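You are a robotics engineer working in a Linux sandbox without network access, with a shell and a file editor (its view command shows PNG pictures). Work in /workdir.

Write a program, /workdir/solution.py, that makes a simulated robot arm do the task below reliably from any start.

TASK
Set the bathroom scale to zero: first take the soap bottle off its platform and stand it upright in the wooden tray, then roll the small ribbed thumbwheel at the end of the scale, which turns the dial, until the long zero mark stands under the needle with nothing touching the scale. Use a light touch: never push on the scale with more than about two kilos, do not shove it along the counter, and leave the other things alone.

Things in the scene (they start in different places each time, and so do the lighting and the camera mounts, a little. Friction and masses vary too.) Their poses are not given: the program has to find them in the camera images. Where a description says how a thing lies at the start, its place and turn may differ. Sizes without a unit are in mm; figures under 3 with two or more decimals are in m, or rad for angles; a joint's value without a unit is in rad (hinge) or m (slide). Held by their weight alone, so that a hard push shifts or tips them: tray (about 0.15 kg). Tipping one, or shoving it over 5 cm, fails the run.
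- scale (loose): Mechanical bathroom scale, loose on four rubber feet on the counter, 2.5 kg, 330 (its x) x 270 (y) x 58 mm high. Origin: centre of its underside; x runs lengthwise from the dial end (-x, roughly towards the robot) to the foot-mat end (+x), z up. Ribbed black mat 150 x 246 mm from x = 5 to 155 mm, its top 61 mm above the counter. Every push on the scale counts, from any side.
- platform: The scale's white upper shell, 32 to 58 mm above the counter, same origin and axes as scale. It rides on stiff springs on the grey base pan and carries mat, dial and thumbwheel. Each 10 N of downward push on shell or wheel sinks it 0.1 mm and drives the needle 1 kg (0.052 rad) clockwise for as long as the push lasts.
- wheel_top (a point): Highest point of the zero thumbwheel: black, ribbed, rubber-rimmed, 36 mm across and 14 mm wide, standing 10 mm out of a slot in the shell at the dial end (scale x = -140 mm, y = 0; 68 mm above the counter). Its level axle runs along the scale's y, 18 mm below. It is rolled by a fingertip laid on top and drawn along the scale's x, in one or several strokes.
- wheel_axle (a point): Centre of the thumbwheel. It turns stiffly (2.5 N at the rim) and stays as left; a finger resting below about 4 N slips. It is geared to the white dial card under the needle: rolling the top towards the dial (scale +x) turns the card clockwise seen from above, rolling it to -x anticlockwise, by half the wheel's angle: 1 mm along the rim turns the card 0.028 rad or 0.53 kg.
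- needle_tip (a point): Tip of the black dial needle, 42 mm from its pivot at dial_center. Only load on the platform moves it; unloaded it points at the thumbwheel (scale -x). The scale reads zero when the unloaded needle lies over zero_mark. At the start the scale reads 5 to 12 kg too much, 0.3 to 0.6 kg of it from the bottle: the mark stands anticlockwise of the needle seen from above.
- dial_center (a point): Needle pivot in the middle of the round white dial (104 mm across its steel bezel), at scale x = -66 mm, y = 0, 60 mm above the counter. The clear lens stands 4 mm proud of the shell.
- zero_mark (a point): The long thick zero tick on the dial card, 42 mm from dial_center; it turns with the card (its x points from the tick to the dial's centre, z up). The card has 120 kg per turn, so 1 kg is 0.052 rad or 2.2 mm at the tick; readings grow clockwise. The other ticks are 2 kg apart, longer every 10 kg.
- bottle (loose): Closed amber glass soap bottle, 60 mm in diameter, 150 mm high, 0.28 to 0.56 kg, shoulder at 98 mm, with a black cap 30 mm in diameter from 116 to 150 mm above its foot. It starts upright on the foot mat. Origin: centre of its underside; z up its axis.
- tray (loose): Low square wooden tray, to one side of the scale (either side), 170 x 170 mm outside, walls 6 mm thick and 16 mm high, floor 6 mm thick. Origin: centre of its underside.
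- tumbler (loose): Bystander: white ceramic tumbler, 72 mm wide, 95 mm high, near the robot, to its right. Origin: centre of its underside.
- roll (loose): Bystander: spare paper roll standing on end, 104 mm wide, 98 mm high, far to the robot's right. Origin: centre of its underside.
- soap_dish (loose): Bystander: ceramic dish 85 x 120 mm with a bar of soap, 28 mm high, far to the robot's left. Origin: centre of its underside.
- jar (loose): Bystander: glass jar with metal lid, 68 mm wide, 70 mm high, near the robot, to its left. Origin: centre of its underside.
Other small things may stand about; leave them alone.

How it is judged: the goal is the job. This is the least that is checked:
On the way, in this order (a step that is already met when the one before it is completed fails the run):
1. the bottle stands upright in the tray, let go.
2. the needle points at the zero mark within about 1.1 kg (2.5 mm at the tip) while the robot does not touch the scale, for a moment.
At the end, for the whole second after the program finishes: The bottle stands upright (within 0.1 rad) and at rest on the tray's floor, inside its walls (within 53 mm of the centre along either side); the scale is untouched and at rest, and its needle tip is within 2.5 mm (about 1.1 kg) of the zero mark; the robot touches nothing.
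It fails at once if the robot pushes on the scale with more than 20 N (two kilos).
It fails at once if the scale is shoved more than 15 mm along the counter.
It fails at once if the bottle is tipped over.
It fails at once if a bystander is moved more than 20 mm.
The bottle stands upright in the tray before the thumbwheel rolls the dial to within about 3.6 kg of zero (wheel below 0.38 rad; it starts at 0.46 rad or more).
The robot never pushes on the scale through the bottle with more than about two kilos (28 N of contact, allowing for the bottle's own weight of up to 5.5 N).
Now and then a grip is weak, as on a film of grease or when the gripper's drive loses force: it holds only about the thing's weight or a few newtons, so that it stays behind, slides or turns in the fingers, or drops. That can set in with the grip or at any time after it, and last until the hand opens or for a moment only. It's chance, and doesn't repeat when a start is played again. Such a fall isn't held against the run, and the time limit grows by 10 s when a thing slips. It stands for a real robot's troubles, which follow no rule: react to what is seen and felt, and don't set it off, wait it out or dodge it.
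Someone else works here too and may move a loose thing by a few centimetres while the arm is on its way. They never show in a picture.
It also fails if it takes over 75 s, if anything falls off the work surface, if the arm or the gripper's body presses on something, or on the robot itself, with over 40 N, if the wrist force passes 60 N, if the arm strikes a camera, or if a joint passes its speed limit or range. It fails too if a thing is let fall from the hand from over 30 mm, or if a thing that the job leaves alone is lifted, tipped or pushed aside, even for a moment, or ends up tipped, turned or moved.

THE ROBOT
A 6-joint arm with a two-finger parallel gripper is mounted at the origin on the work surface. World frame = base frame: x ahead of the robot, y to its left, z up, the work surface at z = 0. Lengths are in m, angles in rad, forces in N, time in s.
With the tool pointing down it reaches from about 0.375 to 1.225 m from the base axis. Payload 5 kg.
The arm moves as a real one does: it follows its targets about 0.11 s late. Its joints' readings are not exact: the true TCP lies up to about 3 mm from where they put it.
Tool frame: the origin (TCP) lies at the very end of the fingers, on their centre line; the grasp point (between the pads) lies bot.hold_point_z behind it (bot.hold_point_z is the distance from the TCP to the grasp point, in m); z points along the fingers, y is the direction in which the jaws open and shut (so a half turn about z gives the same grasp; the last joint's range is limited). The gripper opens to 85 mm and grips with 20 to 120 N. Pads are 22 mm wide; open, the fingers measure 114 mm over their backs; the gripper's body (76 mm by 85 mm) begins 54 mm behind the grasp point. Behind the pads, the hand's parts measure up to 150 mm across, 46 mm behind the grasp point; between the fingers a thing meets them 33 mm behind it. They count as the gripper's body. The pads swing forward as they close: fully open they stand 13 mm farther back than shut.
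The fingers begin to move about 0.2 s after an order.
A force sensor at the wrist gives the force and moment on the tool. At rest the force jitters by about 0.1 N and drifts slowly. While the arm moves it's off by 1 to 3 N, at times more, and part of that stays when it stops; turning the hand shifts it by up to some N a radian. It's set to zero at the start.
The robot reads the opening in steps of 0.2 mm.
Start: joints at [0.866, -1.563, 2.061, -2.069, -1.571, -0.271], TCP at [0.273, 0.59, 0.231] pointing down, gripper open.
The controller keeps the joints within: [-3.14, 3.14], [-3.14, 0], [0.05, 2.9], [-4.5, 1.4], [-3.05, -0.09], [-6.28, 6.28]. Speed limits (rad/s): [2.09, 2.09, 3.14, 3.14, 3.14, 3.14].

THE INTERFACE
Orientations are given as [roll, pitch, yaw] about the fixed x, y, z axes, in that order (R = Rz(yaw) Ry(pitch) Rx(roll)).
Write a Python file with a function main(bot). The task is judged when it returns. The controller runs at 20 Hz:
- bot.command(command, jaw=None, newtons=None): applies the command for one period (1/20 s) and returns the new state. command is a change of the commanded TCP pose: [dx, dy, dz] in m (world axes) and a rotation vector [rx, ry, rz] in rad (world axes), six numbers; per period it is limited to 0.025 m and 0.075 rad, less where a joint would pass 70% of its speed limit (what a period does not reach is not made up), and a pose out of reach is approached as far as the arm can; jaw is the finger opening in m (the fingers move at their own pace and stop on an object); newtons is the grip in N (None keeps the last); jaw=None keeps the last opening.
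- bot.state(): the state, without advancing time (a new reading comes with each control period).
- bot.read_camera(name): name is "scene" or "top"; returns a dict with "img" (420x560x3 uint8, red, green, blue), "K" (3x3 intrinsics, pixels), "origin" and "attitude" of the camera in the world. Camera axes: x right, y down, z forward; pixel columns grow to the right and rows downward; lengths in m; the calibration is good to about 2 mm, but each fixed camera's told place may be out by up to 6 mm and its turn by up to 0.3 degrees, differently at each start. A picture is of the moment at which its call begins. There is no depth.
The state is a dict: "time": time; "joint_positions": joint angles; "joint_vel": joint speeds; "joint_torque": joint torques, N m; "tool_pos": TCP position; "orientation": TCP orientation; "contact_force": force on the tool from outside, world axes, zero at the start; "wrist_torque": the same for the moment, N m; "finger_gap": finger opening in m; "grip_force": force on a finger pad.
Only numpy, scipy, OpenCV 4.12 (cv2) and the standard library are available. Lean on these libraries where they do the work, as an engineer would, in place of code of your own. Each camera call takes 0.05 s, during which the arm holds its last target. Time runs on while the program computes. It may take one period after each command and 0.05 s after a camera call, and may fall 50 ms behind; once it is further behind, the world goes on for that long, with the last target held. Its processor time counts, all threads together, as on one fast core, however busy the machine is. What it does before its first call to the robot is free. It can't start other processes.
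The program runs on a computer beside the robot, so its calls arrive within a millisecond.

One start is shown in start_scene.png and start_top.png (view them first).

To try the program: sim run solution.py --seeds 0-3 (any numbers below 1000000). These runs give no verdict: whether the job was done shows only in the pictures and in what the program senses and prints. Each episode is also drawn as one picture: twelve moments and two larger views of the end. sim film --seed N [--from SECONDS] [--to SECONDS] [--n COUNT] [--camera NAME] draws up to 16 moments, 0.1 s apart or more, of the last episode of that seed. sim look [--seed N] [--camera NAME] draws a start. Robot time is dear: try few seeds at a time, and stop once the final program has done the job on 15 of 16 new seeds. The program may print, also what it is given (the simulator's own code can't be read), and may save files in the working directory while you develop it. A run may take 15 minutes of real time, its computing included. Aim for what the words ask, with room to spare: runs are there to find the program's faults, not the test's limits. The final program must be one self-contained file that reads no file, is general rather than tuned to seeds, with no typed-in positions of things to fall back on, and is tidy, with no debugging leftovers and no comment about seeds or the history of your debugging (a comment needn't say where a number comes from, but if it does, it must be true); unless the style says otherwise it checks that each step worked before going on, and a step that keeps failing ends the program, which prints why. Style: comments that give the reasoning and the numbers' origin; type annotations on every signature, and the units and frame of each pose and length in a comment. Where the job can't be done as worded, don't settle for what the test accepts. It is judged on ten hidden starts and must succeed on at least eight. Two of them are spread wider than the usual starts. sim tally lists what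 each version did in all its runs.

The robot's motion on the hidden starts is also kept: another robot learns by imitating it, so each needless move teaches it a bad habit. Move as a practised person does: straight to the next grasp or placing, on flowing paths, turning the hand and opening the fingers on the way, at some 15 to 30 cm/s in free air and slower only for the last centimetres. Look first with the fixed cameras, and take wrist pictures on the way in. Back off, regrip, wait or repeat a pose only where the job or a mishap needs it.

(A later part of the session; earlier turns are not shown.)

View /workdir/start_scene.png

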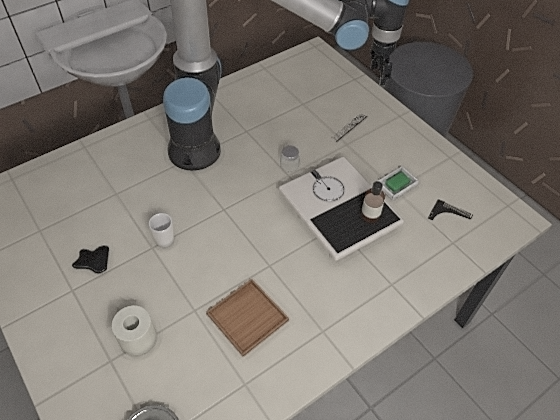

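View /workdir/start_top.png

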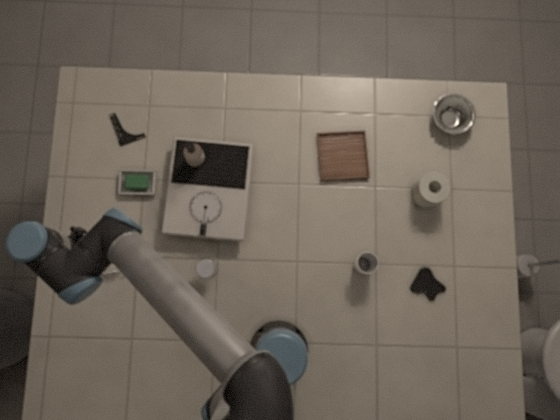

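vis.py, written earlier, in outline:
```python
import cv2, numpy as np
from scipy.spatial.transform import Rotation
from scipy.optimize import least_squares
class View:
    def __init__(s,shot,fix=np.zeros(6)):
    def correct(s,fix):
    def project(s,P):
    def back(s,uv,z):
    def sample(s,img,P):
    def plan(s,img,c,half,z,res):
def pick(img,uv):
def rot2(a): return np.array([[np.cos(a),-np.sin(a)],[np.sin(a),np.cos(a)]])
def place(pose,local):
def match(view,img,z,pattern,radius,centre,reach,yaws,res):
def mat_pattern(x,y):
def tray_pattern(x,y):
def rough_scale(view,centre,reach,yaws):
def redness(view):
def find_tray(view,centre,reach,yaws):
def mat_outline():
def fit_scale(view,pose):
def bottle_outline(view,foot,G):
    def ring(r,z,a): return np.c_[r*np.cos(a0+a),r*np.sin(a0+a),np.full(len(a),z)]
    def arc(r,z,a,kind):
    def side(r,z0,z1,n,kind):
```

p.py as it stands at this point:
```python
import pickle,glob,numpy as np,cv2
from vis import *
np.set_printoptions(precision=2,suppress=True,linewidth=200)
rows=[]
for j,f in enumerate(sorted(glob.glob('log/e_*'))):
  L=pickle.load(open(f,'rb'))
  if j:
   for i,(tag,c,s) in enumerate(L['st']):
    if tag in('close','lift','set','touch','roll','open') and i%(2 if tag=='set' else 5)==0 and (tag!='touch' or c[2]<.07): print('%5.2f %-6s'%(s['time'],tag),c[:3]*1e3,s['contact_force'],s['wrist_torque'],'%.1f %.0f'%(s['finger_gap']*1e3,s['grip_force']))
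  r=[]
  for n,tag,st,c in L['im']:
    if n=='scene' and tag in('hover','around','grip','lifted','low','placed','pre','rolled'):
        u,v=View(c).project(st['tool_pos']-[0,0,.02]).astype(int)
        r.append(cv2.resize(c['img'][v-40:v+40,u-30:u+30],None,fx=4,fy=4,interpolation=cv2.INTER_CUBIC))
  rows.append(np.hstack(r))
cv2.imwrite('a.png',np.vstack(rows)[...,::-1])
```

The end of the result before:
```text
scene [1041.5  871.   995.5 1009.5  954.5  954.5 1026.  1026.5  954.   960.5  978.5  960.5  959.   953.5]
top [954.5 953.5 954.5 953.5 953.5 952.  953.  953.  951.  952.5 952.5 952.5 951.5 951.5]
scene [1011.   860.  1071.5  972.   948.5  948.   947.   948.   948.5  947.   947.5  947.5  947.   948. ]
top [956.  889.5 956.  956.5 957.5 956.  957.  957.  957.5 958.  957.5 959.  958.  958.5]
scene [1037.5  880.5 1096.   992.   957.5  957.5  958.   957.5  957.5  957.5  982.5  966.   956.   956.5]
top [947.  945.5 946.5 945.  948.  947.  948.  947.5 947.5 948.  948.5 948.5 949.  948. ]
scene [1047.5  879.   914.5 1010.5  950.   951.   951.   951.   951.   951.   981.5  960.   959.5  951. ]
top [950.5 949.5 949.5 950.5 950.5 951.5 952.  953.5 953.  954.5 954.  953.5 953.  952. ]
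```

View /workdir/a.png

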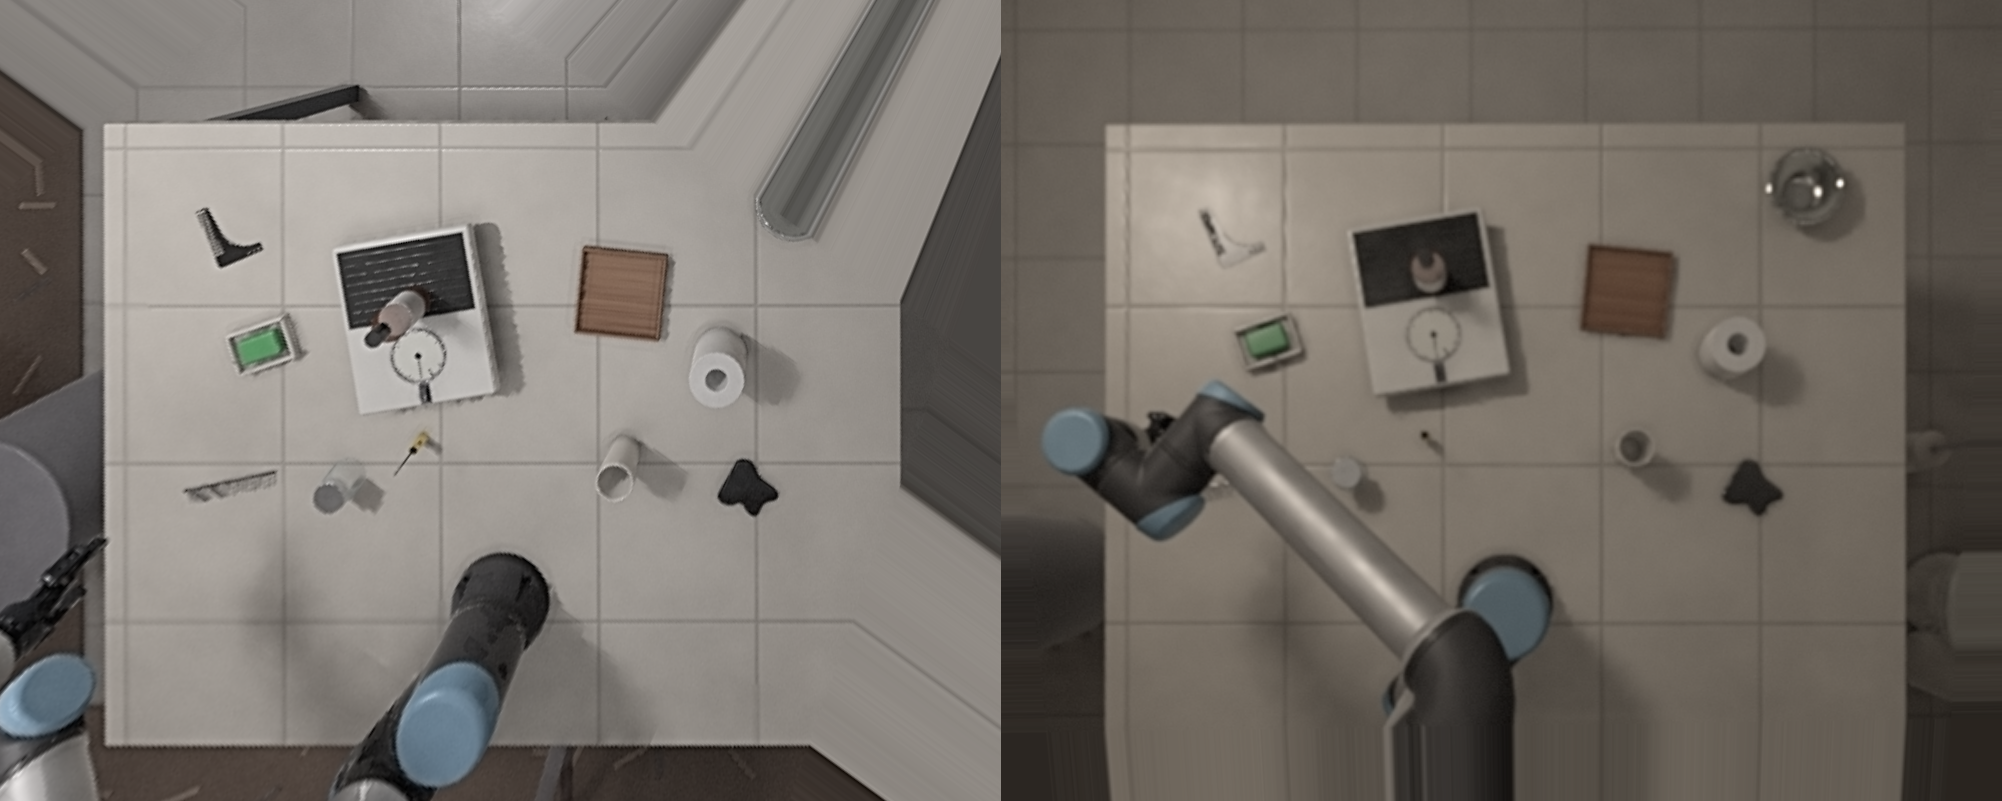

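```bash
cd /workdir; cat >> vis.py <<'E'
def cap_blob(v,P):
    u=v.project(P); r=.04*v.K[0,0]/((P-v.origin)@v.rot[:,2]); n=int(r*2)
    c=np.round(u).astype(int)
    if not(r<c[0]<v.grey.shape[1]-r and r<c[1]<v.grey.shape[0]-r): return None
    a=cv2.getRectSubPix(v.rgb[...,2]-v.rgb[...,0],(2*n+1,2*n+1),tuple(map(float,c)))/(cv2.getRectSubPix(v.grey,(2*n+1,2*n+1),tuple(map(float,c)))+60)
    ang=np.linspace(0,2*np.pi,32,endpoint=False); D=np.c_[np.cos(ang),np.sin(ang)]
    s=np.arange(.3*r,1.8*r,.25)
    ctr=np.array([n,n],float)
    for _ in range(2):
        p=pick(a,ctr+D[:,None]*s[:,None])
        inside=np.median(p[:,0]); outside=np.median(p[:,-1])
        below=p<(inside+outside)/2
        rad=s[below.argmax(1)]-.125; ok=below.any(1)
        pts=ctr+D*rad[:,None]; ctr=pts[ok].mean(0)
    return (pts-n+c)[ok],inside-outside
def cap_points(st,g):
    # g: top height, radius, fillet, skirt depth, slope, 
    a=np.linspace(0,2*np.pi,48,endpoint=False); q=st['joint_positions'][0]
    def ring(r,z): return np.c_[r*np.cos(a+q),r*np.sin(a+q),z+0*a]
    return st['tool_pos']+np.vstack([ring(g[1]-g[2],g[0]),ring(g[1]-.3*g[2],g[0]-.3*g[5]),ring(g[1],g[0]-g[5]),ring(g[6],g[0]-g[3]+g[4]*np.sin(a)+g[7]*np.cos(a))])
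E
cat > c.py <<'E'
import pickle,glob,numpy as np,cv2,sys
from vis import *
np.set_printoptions(precision=2,suppress=True,linewidth=200)
obs=[];marks=[]
fs=sorted(glob.glob('log/e_*'))
def tiles(v):
    o=[]
    for x in(.275,.59):
        s=np.arange(-.02,.02,.0005);P=np.zeros((200,len(s),3));P[...,0]=x+s;P[...,1]=np.linspace(-.4,.4,200)[:,None]
        p=v.sample(v.grey,P);p=np.median(p/p.mean(1,keepdims=True),0);o.append(x+s[cv2.GaussianBlur(p[None],(0,0),3).argmin()])
    for y in(-.2,.12,.43):
        P=np.zeros((200,len(s),3));P[...,1]=y+s;P[...,0]=np.linspace(.25,.93,200)[:,None]
        p=v.sample(v.grey,P);p=np.percentile(p/p.mean(1,keepdims=True),35,axis=0);o.append(y+s[cv2.GaussianBlur(p[None],(0,0),3).argmin()])
    return np.array(o)*1e3
for j,f in enumerate(fs):
  L=pickle.load(open(f,'rb')); m=[]
  for n,tag,st,c in L['im']:
      v=View(c)
      if tag=='start':
        sc,q=rough_scale(v,np.array([.7,0]),[.35,.6],np.arange(-.9,.91,.1))
        pose=fit_scale(v,np.r_[q[:2]-rot2(q[2])@[.08,0],q[2]])[0]
        m.append((v,v.project(place(pose,[[.005,-.123,.06],[.005,.123,.06],[.155,0,.06]]))))
      if tag in('start','hover','grip','overtray','low','above','pre','end'):
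        o=cap_blob(v,st['tool_pos']+[0,0,.325])
        if o: obs.append((j,int(n=='top'),tag,st,v,*o))
  marks.append(m)
A=np.linspace(0,2*np.pi,180);D=np.c_[np.cos(A),np.sin(A)]
def res(x,show=False):
    g=x[:10];out=[];F=x[10:].reshape(-1,2,6)*[.003,.003,.003,.0026,.0026,.0026]
    for j,c,tag,st,v,pts,con in obs:
        v.correct(F[j,c]); sup=(v.project(cap_points(st,g))@D.T).max(0)
        e=(pts@D.T-sup).max(1)-g[8+c]*100; out+=list(e/.8)
        if show: print(j,c,tag,round(con,2),len(e),np.std(e).round(2),np.mean(e).round(2))
    for j,m in enumerate(marks):
        W=[]
        for c,(v,uv) in enumerate(m): v.correct(F[j,c]); W.append(v.back(uv,.06))
        out+=list((W[0]-W[1])[:,:2].ravel()/.0007)
        if show: print(j,(W[0]-W[1])[:,:2].ravel()*1e3,W[0].mean(0)*1e3,x[10:].reshape(-1,2,6)[j],tiles(m[0][0]),tiles(m[1][0]))
    return np.r_[out,x[10:]]
s=least_squares(res,np.r_[.34,.04,.006,.03,.01,.006,.04,0,0,0,np.zeros(12*len(fs))],loss='soft_l1',x_scale='jac',max_nfev=40);res(s.x,1);print(s.x[:10]*1e3)
for m in marks:
    W=[]
    for v,uv in m: v.correct(np.zeros(6)); W.append(v.back(uv,.06).mean(0));print(tiles(v))
    print(np.mean(W,0)*1e3)
E
python3 c.py
```

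```text
0 1 start 0.23 32 0.45 0.11
0 0 hover 0.21 32 0.48 -0.31
0 1 hover 0.23 32 0.45 0.07
0 0 grip 0.21 32 0.4 -0.29
0 1 grip 0.23 32 0.33 0.0
0 0 overtray 0.19 32 0.47 0.07
0 1 overtray 0.23 32 0.28 -0.02
0 0 low 0.19 32 0.47 0.02
0 1 low 0.23 32 0.33 0.03
0 0 above 0.2 32 0.79 -0.17
0 1 above 0.21 32 0.93 0.45
0 0 pre 0.21 32 0.52 -0.26
0 1 pre 0.21 32 0.44 0.13
0 0 end 0.2 32 0.79 -0.15
0 1 end 0.23 32 0.72 0.25
1 1 start 0.23 32 0.51 0.18
1 0 hover 0.22 32 0.42 -0.15
1 1 hover 0.23 32 0.29 -0.24
1 0 grip 0.22 32 0.7 0.17
1 1 grip 0.23 32 0.29 -0.12
1 0 overtray 0.22 32 0.6 0.14
1 1 overtray 0.22 32 0.29 0.09
1 0 low 0.22 32 0.63 0.23
1 1 low 0.22 32 0.36 0.1
1 0 above 0.23 32 0.44 0.09
1 1 above 0.21 32 0.76 0.45
1 0 pre 0.23 32 0.52 0.04
1 1 pre 0.21 32 0.43 -0.12
1 0 end 0.23 32 0.52 -0.28
1 1 end 0.24 32 0.35 -0.11
2 1 start 0.19 32 0.48 0.42
2 0 hover 0.26 32 0.82 0.25
2 1 hover 0.23 32 0.44 -0.29
2 0 grip 0.25 32 0.77 0.06
2 1 grip 0.24 32 0.33 -0.32
2 0 overtray 0.22 32 0.57 0.44
2 1 overtray 0.24 32 0.37 -0.27
2 0 low 0.24 32 0.9 -0.13
2 1 low 0.24 32 0.4 -0.2
2 0 above 0.24 32 0.7 0.25
2 1 above 0.18 32 1.02 0.44
2 0 pre 0.26 32 0.77 0.27
2 1 pre 0.2 32 0.47 -0.26
2 0 end 0.25 32 0.86 0.1
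2 1 end 0.24 32 0.81 0.12
0 [ 1.96  0.56  1.41 -0.88  0.01  0.32] [645.47 -75.48  60.  ] [[ 1.89 -3.43 -0.43  0.59 -1.2  -0.83]
 [-3.25 -1.64  0.97  0.78 -3.76 -0.23]] [ 294.5  572.  -215.5  100.   417.5] [ 292.  570. -220.  100.  420.]
1 [-0.15  0.28 -0.11 -0.01 -0.71 -0.2 ] [650.46 301.88  60.  ] [[-0.34 -4.58  0.44  1.22  0.7  -3.21]
 [ 0.95 -0.86  4.22 -1.5  -0.78 -2.23]] [ 255.   609.5 -220.   139.5  447. ] [ 294.5  609.5 -220.   139.5  448. ]
2 [ 0.55  0.59  0.46 -0.69 -0.8   0.2 ] [ 661.79 -214.61   60.  ] [[-0.07 -4.37  0.82 -0.41 -2.07 -2.91]
 [-1.84 -0.7   1.7  -0.28 -1.32 -1.41]] [ 294.5  598.5 -220.   105.   418.5] [ 290.5  609.5 -220.   119.   410. ]
[340.03  43.01  -2.63  25.71   0.14   2.01  47.67 -19.28  -3.26  -8.47]
[ 289.5  570.  -220.   106.   425.5]
[ 294.5  609.5 -220.   100.   420. ]
[634.37 -70.51  60.  ]
[ 255.   609.5 -216.5  139.5  449.5]
[ 294.5  609.5 -205.   139.5  446.5]
[644.13 307.48  60.  ]
[ 280.5  606.  -220.   100.   410. ]
[ 290.   609.5 -220.   101.5  413.5]
[ 655.81 -206.26   60.  ]
```

```bash
cd /workdir; cat > p.py <<'E'
import pickle,glob,numpy as np,cv2
from vis import *
rows=[]
for j,f in enumerate(sorted(glob.glob('log/e_*'))):
  L=pickle.load(open(f,'rb'))
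  r=[]
  for n,tag,st,c in L['im']:
    if n=='scene' and tag in('hover','grip','low','above','touch'):
        v=View(c);o=v.project(st['tool_pos']+[0,0,.15]).astype(int)-[32,55]
        im=cv2.resize(c['img'][o[1]:o[1]+100,o[0]:o[0]+64],None,fx=6,fy=6,interpolation=cv2.INTER_CUBIC)
        for z in np.arange(0,.3,.05): cv2.circle(im,tuple(((v.project(st['tool_pos']+[0,0,z])-o+.5)*6).astype(int)),2,(0,255,0),-1)
        r.append(im)
  rows.append(np.hstack(r))
cv2.imwrite('a.png',cv2.convertScaleAbs(np.vstack(rows)[...,::-1],alpha=1.3))
E
python3 p.py
```

View /workdir/a.png

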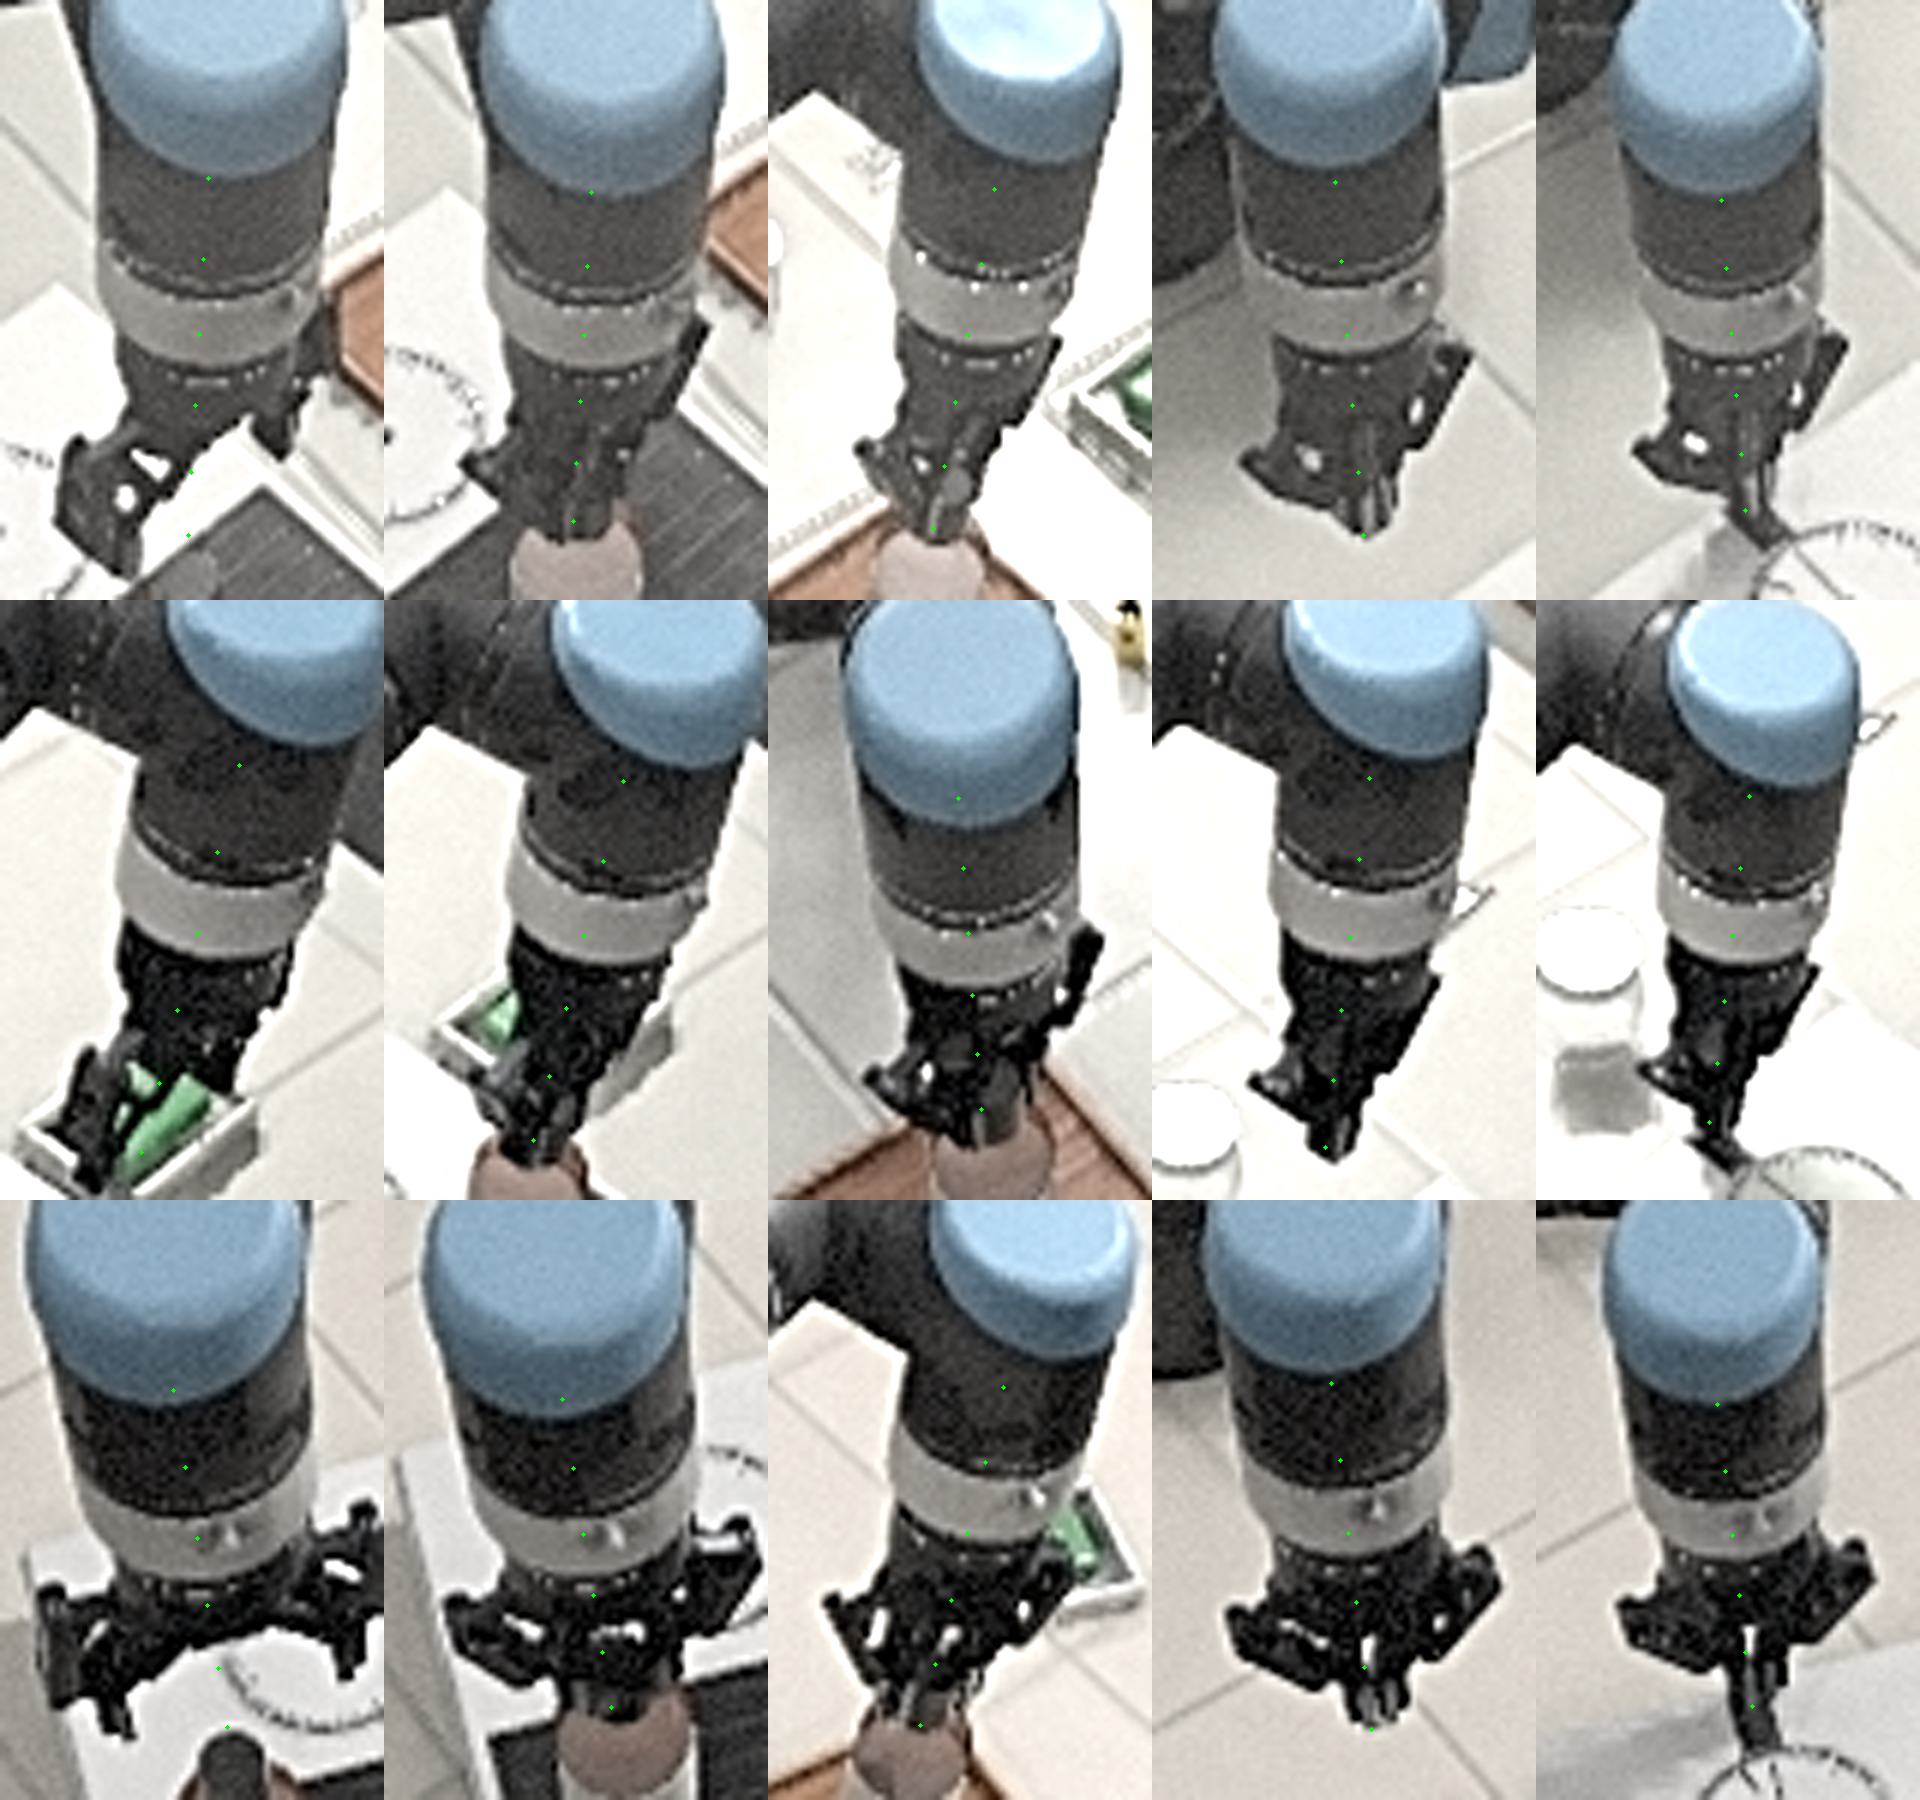

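```bash
cd /workdir; cat > b.py <<'E'
import pickle,glob,numpy as np,cv2
from vis import *
from scipy.optimize import minimize
np.set_printoptions(precision=2,suppress=True,linewidth=200)
def band(v,tcp,G):
    a0=np.arctan2(*(v.origin-tcp)[1::-1]); a=a0+np.linspace(-1.35,1.35,25)
    def ring(r,z): return tcp+np.c_[r*np.cos(a),r*np.sin(a),z+0*a]
    d=.003
    hi=(ring(G[0]+d*.7,G[1]-d),ring(G[0]-d*.7,G[1]+d)); lo=(ring(G[3]-d*.7,G[2]+d),ring(G[3]+d*.7,G[2]-d))
    return v.project(np.vstack([hi[0],lo[0]])),v.project(np.vstack([hi[1],lo[1]]))
def sc(v,tcp,G,sh):
    i,o=band(v,tcp,G); return (pick(v.L,i+sh[:,None])-pick(v.L,o+sh[:,None])).clip(-.3,.9).mean(1)
def best(v,tcp,G):
    c=np.zeros(2)
    for r,s in((6,.5),(.6,.06)):
        g=np.arange(-r,r+.01,s); sh=c+np.stack(np.meshgrid(g,g),-1).reshape(-1,2); q=sc(v,tcp,G,sh); c=sh[q.argmax()]
    return c,q.max()
O=[]
for j,f in enumerate(sorted(glob.glob('log/e_*'))):
  L=pickle.load(open(f,'rb'))
  for n,tag,st,c in L['im']:
    if n=='scene' and tag in('mov','hover','around','grip','low','placed','above','pre','touch','end'):
        v=View(c);v.L=np.log(cv2.GaussianBlur(v.grey,(0,0),.6)+15);O.append((j,tag,v,st['tool_pos']))
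zb=.163
f=lambda x:-np.mean([best(v,t,np.array([x[0],x[1],zb*1e3,x[2]])/1e3)[1] for j,_,v,t in O])
r=minimize(f,[45,200,45],method='Nelder-Mead',options=dict(xatol=.1,fatol=1e-4,initial_simplex=[[45,200,45],[47,200,45],[45,205,45],[45,200,42]]));print(r.x,r.fun)
G=np.array([r.x[0],r.x[1],zb*1e3,r.x[2]])/1e3
for j,tag,v,t in O:
    c,q=best(v,t,G);print(j,tag,c,round(q,2))
E
python3 b.py
cat > p.py <<'E'
import pickle,glob,numpy as np,cv2
from vis import *
rows=[]
for j,f in enumerate(sorted(glob.glob('log/e_*'))):
  L=pickle.load(open(f,'rb'))
  r=[];k=0
  for n,tag,st,c in L['im']:
    v=View(c)
    if tag=='roll':
        k+=1
        if k%3: continue
    if tag in('low','pre','touch','roll','off','end') and (n=='scene' or tag in('low','end')):
        sc,q=rough_scale(v,np.array([.7,0]),[.35,.6],np.arange(-.9,.91,.1))
        pose=fit_scale(v,np.r_[q[:2]-rot2(q[2])@[.08,0],q[2]])[0]
        g=np.arange(-.06,.06,.0004);X,Y=np.meshgrid(-g-.066,-g,indexing='ij')
        im=cv2.remap(v.grey,v.project(place(pose,np.dstack([X,Y,X*0+.06]))).astype(np.float32),None,cv2.INTER_CUBIC)
        im=(im/np.median(im)*200).clip(0,255).astype(np.uint8); im[150,::4]=255; im[::4,150]=255
        r.append(im)
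  r+=[r[0]*0]*(12-len(r))
  rows+=[np.hstack(r[:6]),np.hstack(r[6:])]
cv2.imwrite('a.png',np.vstack(rows))
E
python3 p.py
```

View /workdir/a.png

```text
[ 43.5  221.35  32.17] -0.5808371901512146
0 mov [ 0.68 -2.32] 0.37
0 hover [ 0.94 -2.32] 0.37
0 around [ 0.56 -2.12] 0.36
0 grip [ 0.5  -2.12] 0.36
0 low [ 0.88 -3.06] 0.41
0 placed [ 0.82 -3.06] 0.41
0 above [ 0.62 -2.56] 0.45
0 pre [ 0.5  -2.32] 0.37
0 touch [ 0.56 -2.32] 0.4
0 end [ 0.18 -3.12] 0.45
1 mov [0.88 0.12] 0.77
1 hover [0.76 0.12] 0.77
1 around [0.82 0.24] 0.73
1 grip [0.88 0.24] 0.75
1 low [1.74 1.5 ] 0.5
1 placed [1.82 1.44] 0.5
1 above [0.7  0.38] 0.75
1 pre [0.94 0.38] 0.66
1 touch [0.8  0.38] 0.68
1 end [ 0.62 -0.18] 0.74
2 mov [ 1.88 -2.76] 0.62
2 hover [ 1.94 -2.74] 0.62
2 around [ 2.   -2.74] 0.55
2 grip [ 2.06 -2.8 ] 0.55
2 low [ 0.68 -3.56] 0.77
2 placed [ 0.76 -3.56] 0.76
2 above [ 1.12 -2.94] 0.7
2 pre [ 1.32 -2.82] 0.65
2 touch [ 1.06 -2.76] 0.63
2 end [ 0.5 -3. ] 0.76
```

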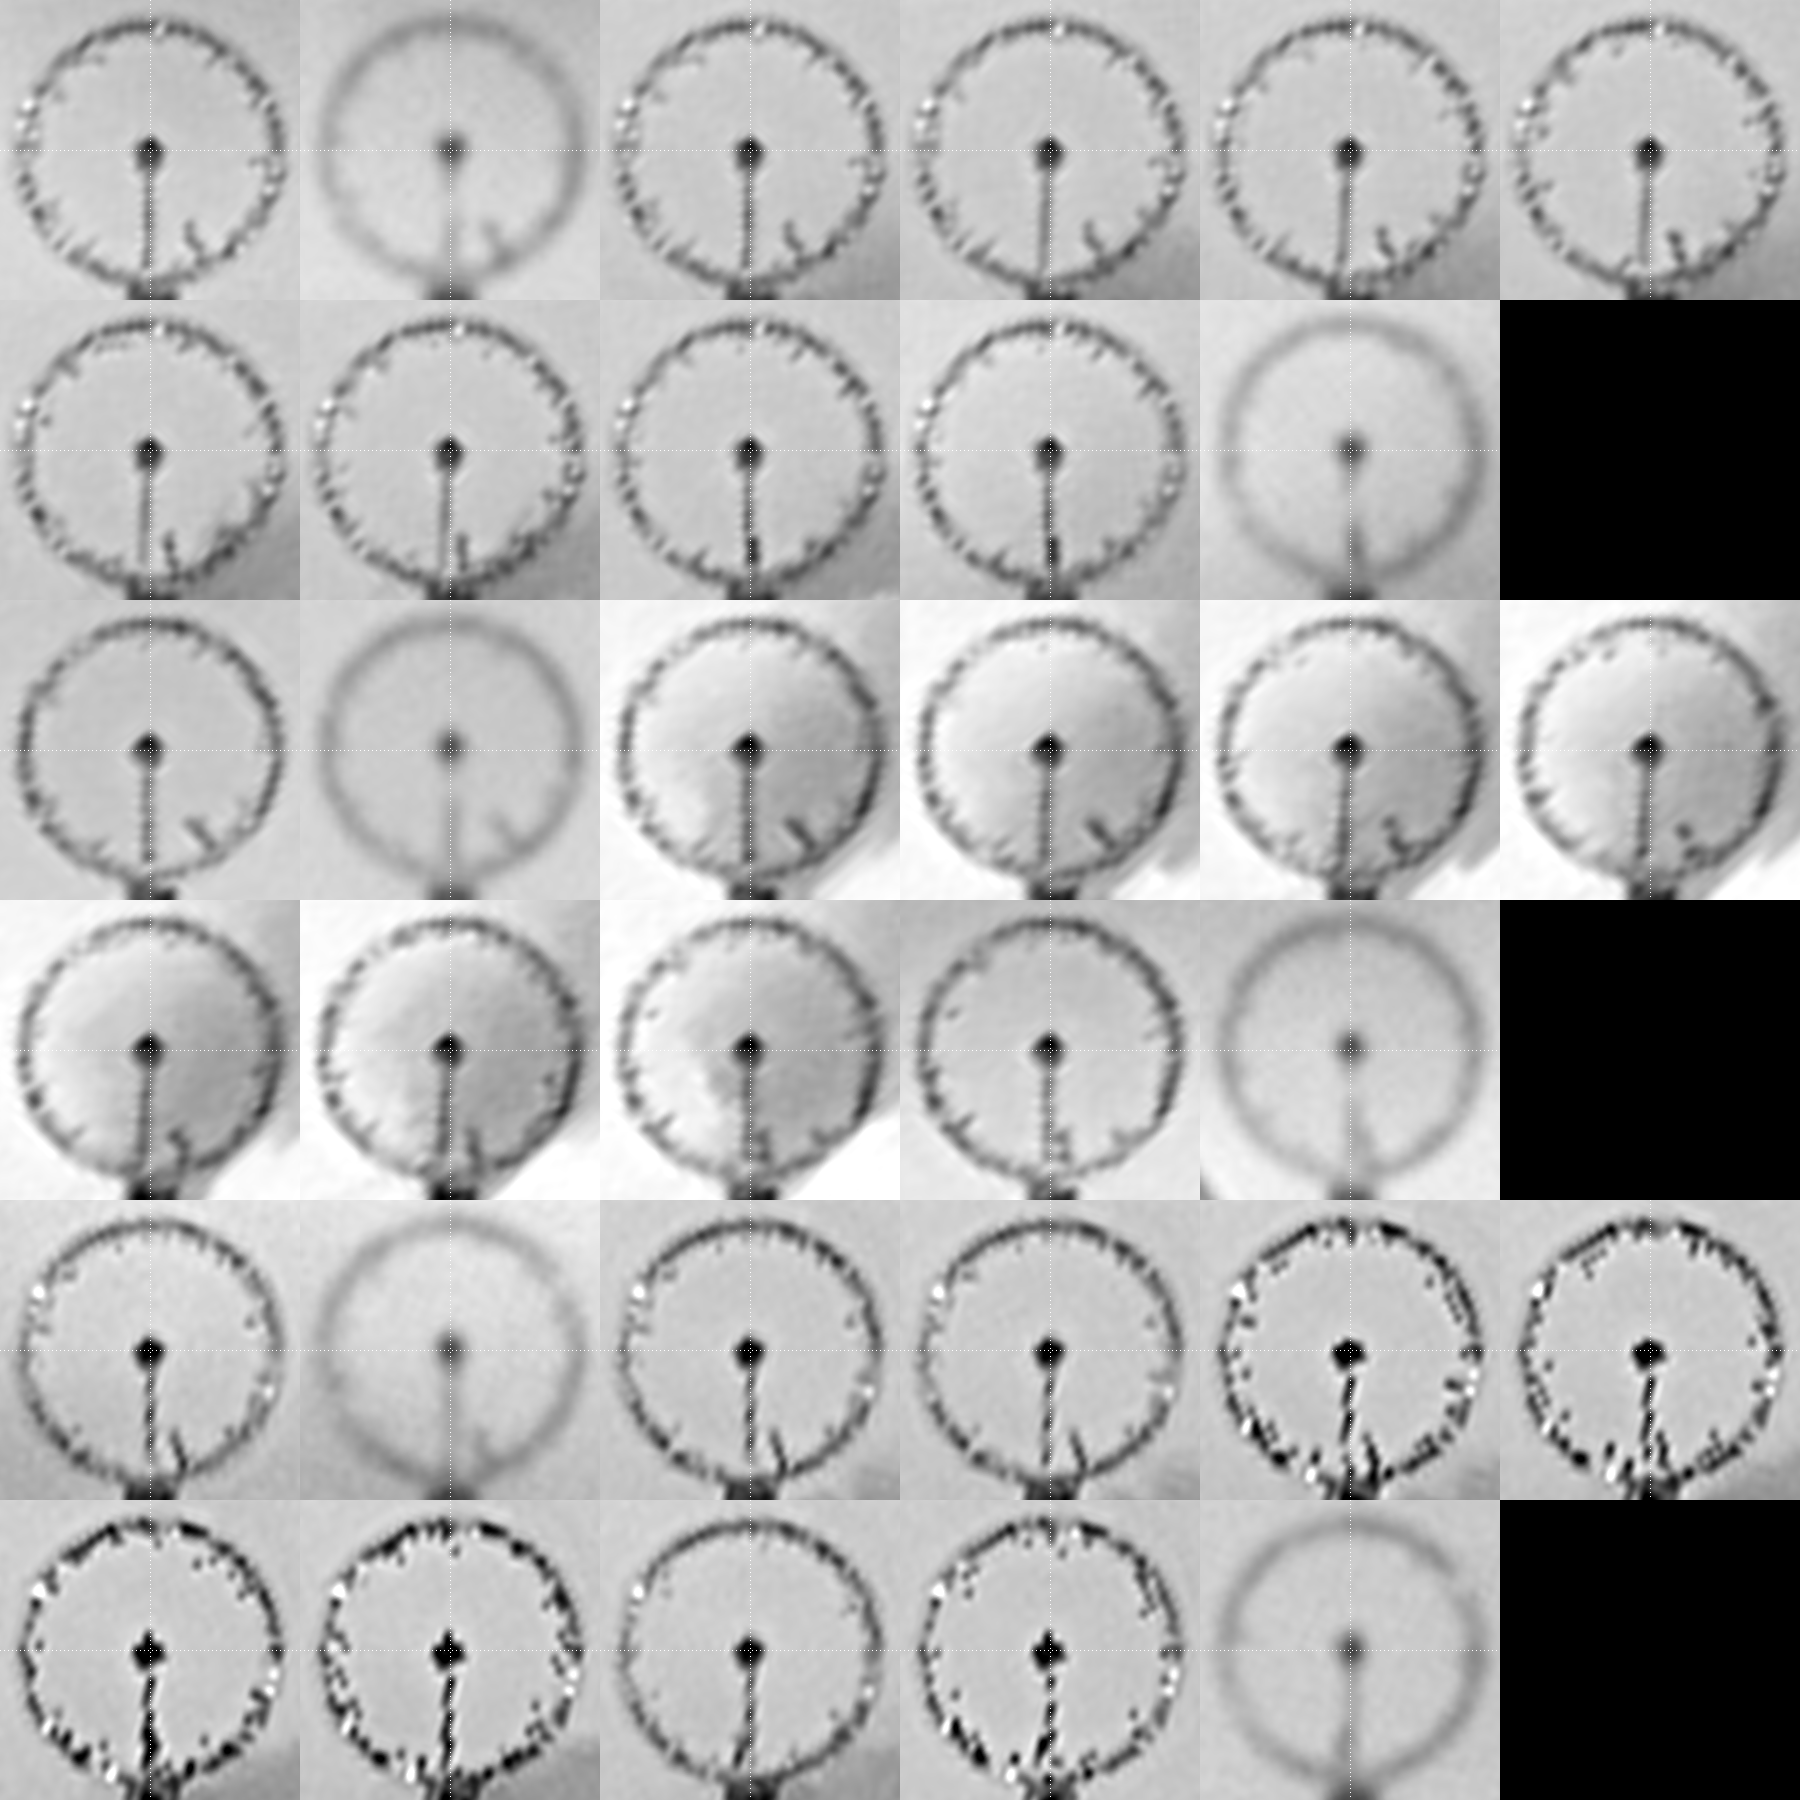

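```bash
cd /workdir; cat > dial.py <<'E'
import pickle,glob,numpy as np,cv2,time
from vis import *
from scipy.special import ndtr
np.set_printoptions(precision=3,suppress=True,linewidth=200)
def dial_pixels(v,pose,z=.06,rmax=.043):
    c=place(pose,[-.066,0,z]); u=np.round(v.project(c)).astype(int); n=24
    patch=v.grey[u[1]-n:u[1]+n+1,u[0]-n:u[0]+n+1]
    dark=1-patch/cv2.medianBlur(patch.astype(np.uint8),7).clip(1)
    uv=np.stack(np.meshgrid(np.arange(-n,n+1)+u[0],np.arange(-n,n+1)+u[1]),-1).astype(float)
    l=-(v.back(uv,z)-c)[...,:2]@rot2(pose[2])
    r=np.hypot(l[...,0],l[...,1]); m=r<rmax
    return l[m],dark[m]
def read(v,pose,needle,sg=.0017,z=.06):
    l,d=dial_pixels(v,pose,z)
    r=np.hypot(*l.T);a=np.arctan2(l[:,1],l[:,0])
    hub=r<.008; w=(d[hub]-.2*d[hub].max()).clip(0); hc=w@l[hub]/w.sum()
    k=r>.009; r,a,d=r[k],a[k],d[k]
    line=lambda da:np.exp(-.5*(r*da/sg)**2)
    th=np.arange(-.3,.9,.004)[:,None]
    M=line(a-th)*ndtr((r-.031)/sg)+.5*line((a-th+np.pi/12)%(np.pi/6)-np.pi/12)*(abs(a-th)>.26)*ndtr((r-.038)/sg)
    N=line(a-needle)*ndtr((.042-r)/sg)
    B=np.c_[N,np.ones(len(r)),np.exp((r-.043)/.002)]
    Q=np.linalg.qr(B)[0]; Mo=M-(M@Q)@Q.T; do=d-Q@(Q.T@d)
    nn=np.linalg.norm(Mo,axis=1); s=Mo@do/nn; i=s.argmax()
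    rms=np.sqrt((do@do-s[i]**2)/len(d))
    far=abs(th[:,0]-th[i])>.15
    kk=(r<.028); dn=[(np.exp(-.5*((r*(a-needle)-o)/sg)**2)*d*kk).sum() for o in np.arange(-.003,.003,.0001)]
    return th[i,0],s[i]/rms,s[far].max()/rms,s[i]/nn[i],hc*1e3,np.argmax(dn)*.1-3
if __name__=='__main__':
 for j,f in enumerate(sorted(glob.glob('log/e_*'))):
  L=pickle.load(open(f,'rb'));s0=None
  for n,tag,st,c in L['im']:
    v=View(c)
    if tag in('start','low','pre','touch','roll','rolled','off','end') and (n=='scene' or tag in('start','low','end')):
        sc,q=rough_scale(v,np.array([.7,0]),[.35,.6],np.arange(-.9,.91,.1))
        pose=fit_scale(v,np.r_[q[:2]-rot2(q[2])@[.08,0],q[2]])[0]
        x=st['tool_pos'][:2]@rot2(pose[2])[:,0]
        if tag=='touch': s0=st['tool_pos'][:2]
        if tag in('touch','roll','rolled'): tr=np.linalg.norm(st['tool_pos'][:2]-s0)
        elif s0 is None: tr=0
        t=time.process_time();o=read(v,pose,-.0052*max(st['contact_force'][2],0),.0017 if n=='scene' else .0028)
        print(j,n,tag,'%.1f'%(tr*1e3),'%.3f'%(o[0]+tr/.036),np.array(o[:4]),o[4],round(o[5],1),pose,'%.3f'%(time.process_time()-t))
E
python3 dial.py
```

```text
0 scene start 0.0 0.444 [ 0.444 13.905 11.313  0.277] [ 0.987 -0.528] -1.5 [ 0.579 -0.074  0.113] 0.011
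0 top start 0.0 0.464 [ 0.464 15.267  6.504  0.153] [-0.225  0.184] -0.9 [ 0.581 -0.079  0.11 ] 0.007
0 scene low 0.0 0.456 [ 0.456 16.73   8.843  0.247] [ 0.978 -0.249] -0.8 [ 0.579 -0.074  0.111] 0.007
0 top low 0.0 0.472 [ 0.472 15.01   7.708  0.135] [-0.288  0.448] 0.0 [ 0.581 -0.079  0.109] 0.005
0 scene pre 0.0 0.448 [ 0.448 16.541  9.231  0.257] [ 1.01  -0.376] -0.9 [ 0.579 -0.074  0.112] 0.006
0 scene touch 0.0 0.436 [ 0.436 17.989  9.65   0.24 ] [ 1.116 -0.394] -0.7 [ 0.579 -0.074  0.113] 0.007
0 scene roll 0.5 0.430 [ 0.416 16.679  6.319  0.249] [ 1.093 -0.385] -0.6 [ 0.579 -0.074  0.113] 0.006
0 scene roll 1.6 0.427 [ 0.384 16.387  6.258  0.248] [ 1.022 -0.408] -0.7 [ 0.579 -0.074  0.113] 0.006
0 scene roll 2.6 0.435 [ 0.364 19.358  9.266  0.282] [ 1.093 -0.553] -0.8 [ 0.579 -0.074  0.113] 0.005
0 scene roll 3.6 0.443 [ 0.344 18.752  5.593  0.281] [ 1.039 -0.46 ] -0.7 [ 0.579 -0.074  0.113] 0.005
0 scene roll 4.6 0.434 [ 0.308 17.311  9.061  0.23 ] [ 1.112 -0.44 ] -0.7 [ 0.579 -0.074  0.113] 0.006
0 scene roll 5.5 0.430 [ 0.276 18.314  8.478  0.292] [ 1.091 -0.488] -0.6 [ 0.579 -0.074  0.113] 0.006
0 scene roll 6.5 0.438 [ 0.256 16.372  4.553  0.245] [ 1.092 -0.442] -0.7 [ 0.579 -0.074  0.113] 0.006
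0 scene roll 7.5 0.441 [ 0.232 18.066 10.479  0.256] [ 1.103 -0.495] -0.8 [ 0.579 -0.074  0.113] 0.006
0 scene roll 8.5 0.441 [ 0.204 14.831  8.889  0.234] [ 1.12  -0.545] -0.8 [ 0.579 -0.074  0.113] 0.006
0 scene roll 9.5 0.437 [ 0.172 14.019  7.162  0.21 ] [ 1.075 -0.409] -0.7 [ 0.579 -0.074  0.113] 0.006
0 scene roll 10.5 0.429 [ 0.136 15.404  7.077  0.254] [ 1.088 -0.456] -0.8 [ 0.579 -0.074  0.113] 0.006
0 scene roll 11.5 0.444 [ 0.124 16.536  9.866  0.283] [ 1.09  -0.462] -0.8 [ 0.579 -0.074  0.113] 0.006
0 scene roll 12.5 0.444 [ 0.096 17.41   9.424  0.269] [ 1.045 -0.464] -0.8 [ 0.579 -0.074  0.113] 0.006
0 scene roll 13.5 0.440 [ 0.064 14.447  7.068  0.236] [ 0.939 -0.425] -0.8 [ 0.579 -0.074  0.113] 0.006
0 scene rolled 14.0 0.434 [ 0.044 13.832  7.541  0.242] [ 0.942 -0.454] -0.8 [ 0.579 -0.074  0.113] 0.006
0 scene off 14.0 0.426 [ 0.036 12.844  6.861  0.251] [ 1.006 -0.412] -0.9 [ 0.579 -0.074  0.112] 0.006
0 scene end 14.0 0.426 [ 0.036 12.818  7.321  0.251] [ 0.921 -0.415] -0.9 [ 0.579 -0.074  0.112] 0.006
0 top end 14.0 0.454 [ 0.064 15.601  6.619  0.153] [-0.054  0.59 ] 0.2 [ 0.581 -0.079  0.108] 0.005
1 scene start 0.0 0.552 [ 0.552 14.206  4.984  0.312] [-0.086 -0.732] -1.6 [0.594 0.296 0.123] 0.006
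1 top start 0.0 0.580 [ 0.58  13.82   7.296  0.121] [-0.938 -0.046] 0.4 [0.585 0.305 0.121] 0.005
1 scene low 0.0 0.544 [ 0.544 15.587  7.478  0.3  ] [-0.063 -0.816] -1.3 [0.595 0.296 0.123] 0.004
1 top low 0.0 0.576 [ 0.576 13.438  7.135  0.118] [-0.936  0.117] 0.9 [0.585 0.305 0.121] 0.005
1 scene pre 0.0 0.548 [ 0.548 14.904  6.728  0.379] [-0.118 -0.86 ] -1.2 [0.595 0.296 0.122] 0.005
1 scene touch 0.0 0.548 [ 0.548 16.008  4.513  0.364] [ 0.004 -0.887] -1.0 [0.595 0.296 0.122] 0.005
1 scene roll 0.6 0.551 [ 0.536 16.194  5.206  0.33 ] [ 0.043 -0.804] -0.9 [0.595 0.296 0.122] 0.005
1 scene roll 1.6 0.545 [ 0.5   14.99   6.154  0.35 ] [ 0.019 -1.011] -1.1 [0.595 0.296 0.122] 0.006
1 scene roll 2.6 0.542 [ 0.468 14.162  8.538  0.334] [ 0.098 -0.831] -1.3 [0.595 0.296 0.122] 0.005
1 scene roll 3.7 0.542 [ 0.44  18.231 12.331  0.406] [-0.028 -0.909] -0.9 [0.595 0.296 0.122] 0.006
1 scene roll 4.7 0.549 [ 0.42  18.286 10.519  0.377] [ 0.024 -0.903] -0.9 [0.595 0.296 0.122] 0.005
1 scene roll 5.7 0.557 [ 0.4   12.681  8.252  0.296] [ 0.035 -0.969] -1.4 [0.595 0.296 0.122] 0.005
1 scene roll 6.7 0.549 [ 0.364 13.039  9.44   0.291] [ 0.015 -0.866] -1.2 [0.595 0.296 0.122] 0.005
1 scene roll 7.7 0.561 [ 0.348 13.167  8.227  0.313] [-0.021 -0.779] -1.2 [0.595 0.296 0.122] 0.007
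1 scene roll 8.7 0.556 [ 0.316 12.729  5.738  0.305] [ 0.019 -0.871] -1.1 [0.595 0.296 0.122] 0.006
1 scene roll 9.7 0.544 [ 0.276 14.575  6.601  0.359] [-0.006 -0.843] -0.8 [0.595 0.296 0.122] 0.006
1 scene roll 10.7 0.552 [ 0.256 15.304  8.355  0.354] [ 0.088 -0.89 ] -1.2 [0.595 0.296 0.122] 0.005
1 scene roll 11.6 0.564 [ 0.24  11.954  3.971  0.292] [-0.111 -0.809] -1.4 [0.595 0.296 0.122] 0.005
1 scene roll 12.6 0.547 [ 0.196 10.262  4.441  0.234] [ 0.015 -0.926] -0.9 [0.595 0.296 0.122] 0.005
1 scene roll 13.6 0.551 [ 0.172 10.106  4.287  0.248] [-0.088 -0.887] -1.3 [0.595 0.296 0.122] 0.005
1 scene rolled 14.1 0.545 [ 0.152 14.5    7.1    0.367] [-0.048 -0.773] -1.3 [0.595 0.296 0.122] 0.006
1 scene off 14.1 0.545 [ 0.152 13.238  6.573  0.324] [-0.177 -0.656] -0.9 [0.595 0.296 0.122] 0.006
1 scene end 14.1 0.541 [ 0.148 15.462  8.134  0.309] [-0.095 -0.622] -1.1 [0.595 0.296 0.122] 0.005
1 top end 14.1 0.525 [ 0.132 10.85   4.97   0.09 ] [-0.926  0.279] 1.0 [0.585 0.305 0.12 ] 0.005
2 scene start 0.0 0.284 [ 0.284 17.499  7.94   0.33 ] [ 0.809 -0.279] -0.1 [ 0.599 -0.186 -0.332] 0.008
2 top start 0.0 0.304 [0.304 6.343 2.902 0.054] [-0.366  0.286] 0.4 [ 0.608 -0.19  -0.334] 0.006
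2 scene low 0.0 0.284 [ 0.284 16.831  7.088  0.313] [ 0.871 -0.446] 0.0 [ 0.599 -0.186 -0.331] 0.007
2 top low 0.0 0.296 [0.296 6.735 2.623 0.06 ] [-0.278  0.035] 0.4 [ 0.608 -0.191 -0.334] 0.005
2 scene pre 0.0 0.280 [ 0.28  18.186  7.874  0.321] [ 0.892 -0.416] 0.1 [ 0.599 -0.186 -0.331] 0.007
2 scene touch 0.0 0.272 [ 0.272 18.039  7.723  0.332] [ 0.955 -0.479] 0.3 [ 0.599 -0.186 -0.331] 0.007
2 scene roll 0.5 0.289 [ 0.276 15.505  8.902  0.491] [ 0.608 -0.939] 0.3 [ 0.599 -0.186 -0.331] 0.007
2 scene roll 1.6 0.283 [ 0.24  12.213  7.877  0.384] [ 1.147 -0.813] 0.5 [ 0.599 -0.186 -0.332] 0.007
2 scene roll 2.6 0.277 [ 0.204 13.401  8.232  0.424] [ 1.147 -0.899] 0.4 [ 0.599 -0.186 -0.331] 0.006
2 scene roll 3.7 0.286 [ 0.184 16.56   8.415  0.526] [ 1.143 -0.869] 0.4 [ 0.599 -0.186 -0.332] 0.006
2 scene roll 4.7 0.270 [ 0.14  16.688  8.454  0.556] [ 1.19  -0.858] 0.4 [ 0.599 -0.186 -0.332] 0.007
2 scene roll 5.7 0.285 [ 0.128 18.019 11.318  0.601] [ 1.163 -0.873] 0.4 [ 0.599 -0.186 -0.332] 0.006
2 scene roll 6.6 0.289 [ 0.104 10.874  3.43   0.323] [ 1.151 -0.829] 0.3 [ 0.599 -0.186 -0.332] 0.007
2 scene roll 7.6 0.280 [ 0.068 12.736  5.618  0.407] [ 1.176 -0.905] 0.3 [ 0.599 -0.186 -0.331] 0.006
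2 scene roll 8.6 0.264 [ 0.024 15.845  8.085  0.507] [ 0.633 -0.815] 0.4 [ 0.599 -0.186 -0.332] 0.007
2 scene roll 9.6 0.279 [ 0.012 15.877  9.375  0.493] [ 0.594 -0.824] 0.3 [ 0.599 -0.186 -0.332] 0.006
2 scene roll 10.6 0.271 [-0.024 13.605  8.004  0.45 ] [ 0.597 -0.842] 0.3 [ 0.599 -0.186 -0.332] 0.006
2 scene roll 11.6 0.283 [-0.04  10.295  6.627  0.335] [ 0.618 -0.97 ] 0.3 [ 0.599 -0.186 -0.331] 0.006
2 scene roll 12.6 0.270 [-0.08  11.894  9.365  0.36 ] [ 0.583 -0.884] 0.3 [ 0.599 -0.186 -0.331] 0.006
2 scene roll 13.6 0.294 [-0.084 12.793  7.521  0.43 ] [ 0.587 -0.862] 0.6 [ 0.599 -0.186 -0.332] 0.006
2 scene rolled 14.1 0.292 [-0.1   18.292  8.885  0.37 ] [ 0.928 -0.405] 0.3 [ 0.599 -0.186 -0.331] 0.006
2 scene off 14.1 0.288 [-0.104 17.272  8.961  0.296] [ 0.793 -0.456] 0.0 [ 0.599 -0.186 -0.331] 0.006
2 scene end 14.1 0.296 [-0.096 15.209  7.745  0.474] [ 0.471 -0.934] 0.1 [ 0.599 -0.186 -0.331] 0.006
2 top end 14.1 0.308 [-0.084  8.84   3.29   0.08 ] [-0.217  0.355] 0.9 [ 0.608 -0.191 -0.334] 0.006
```

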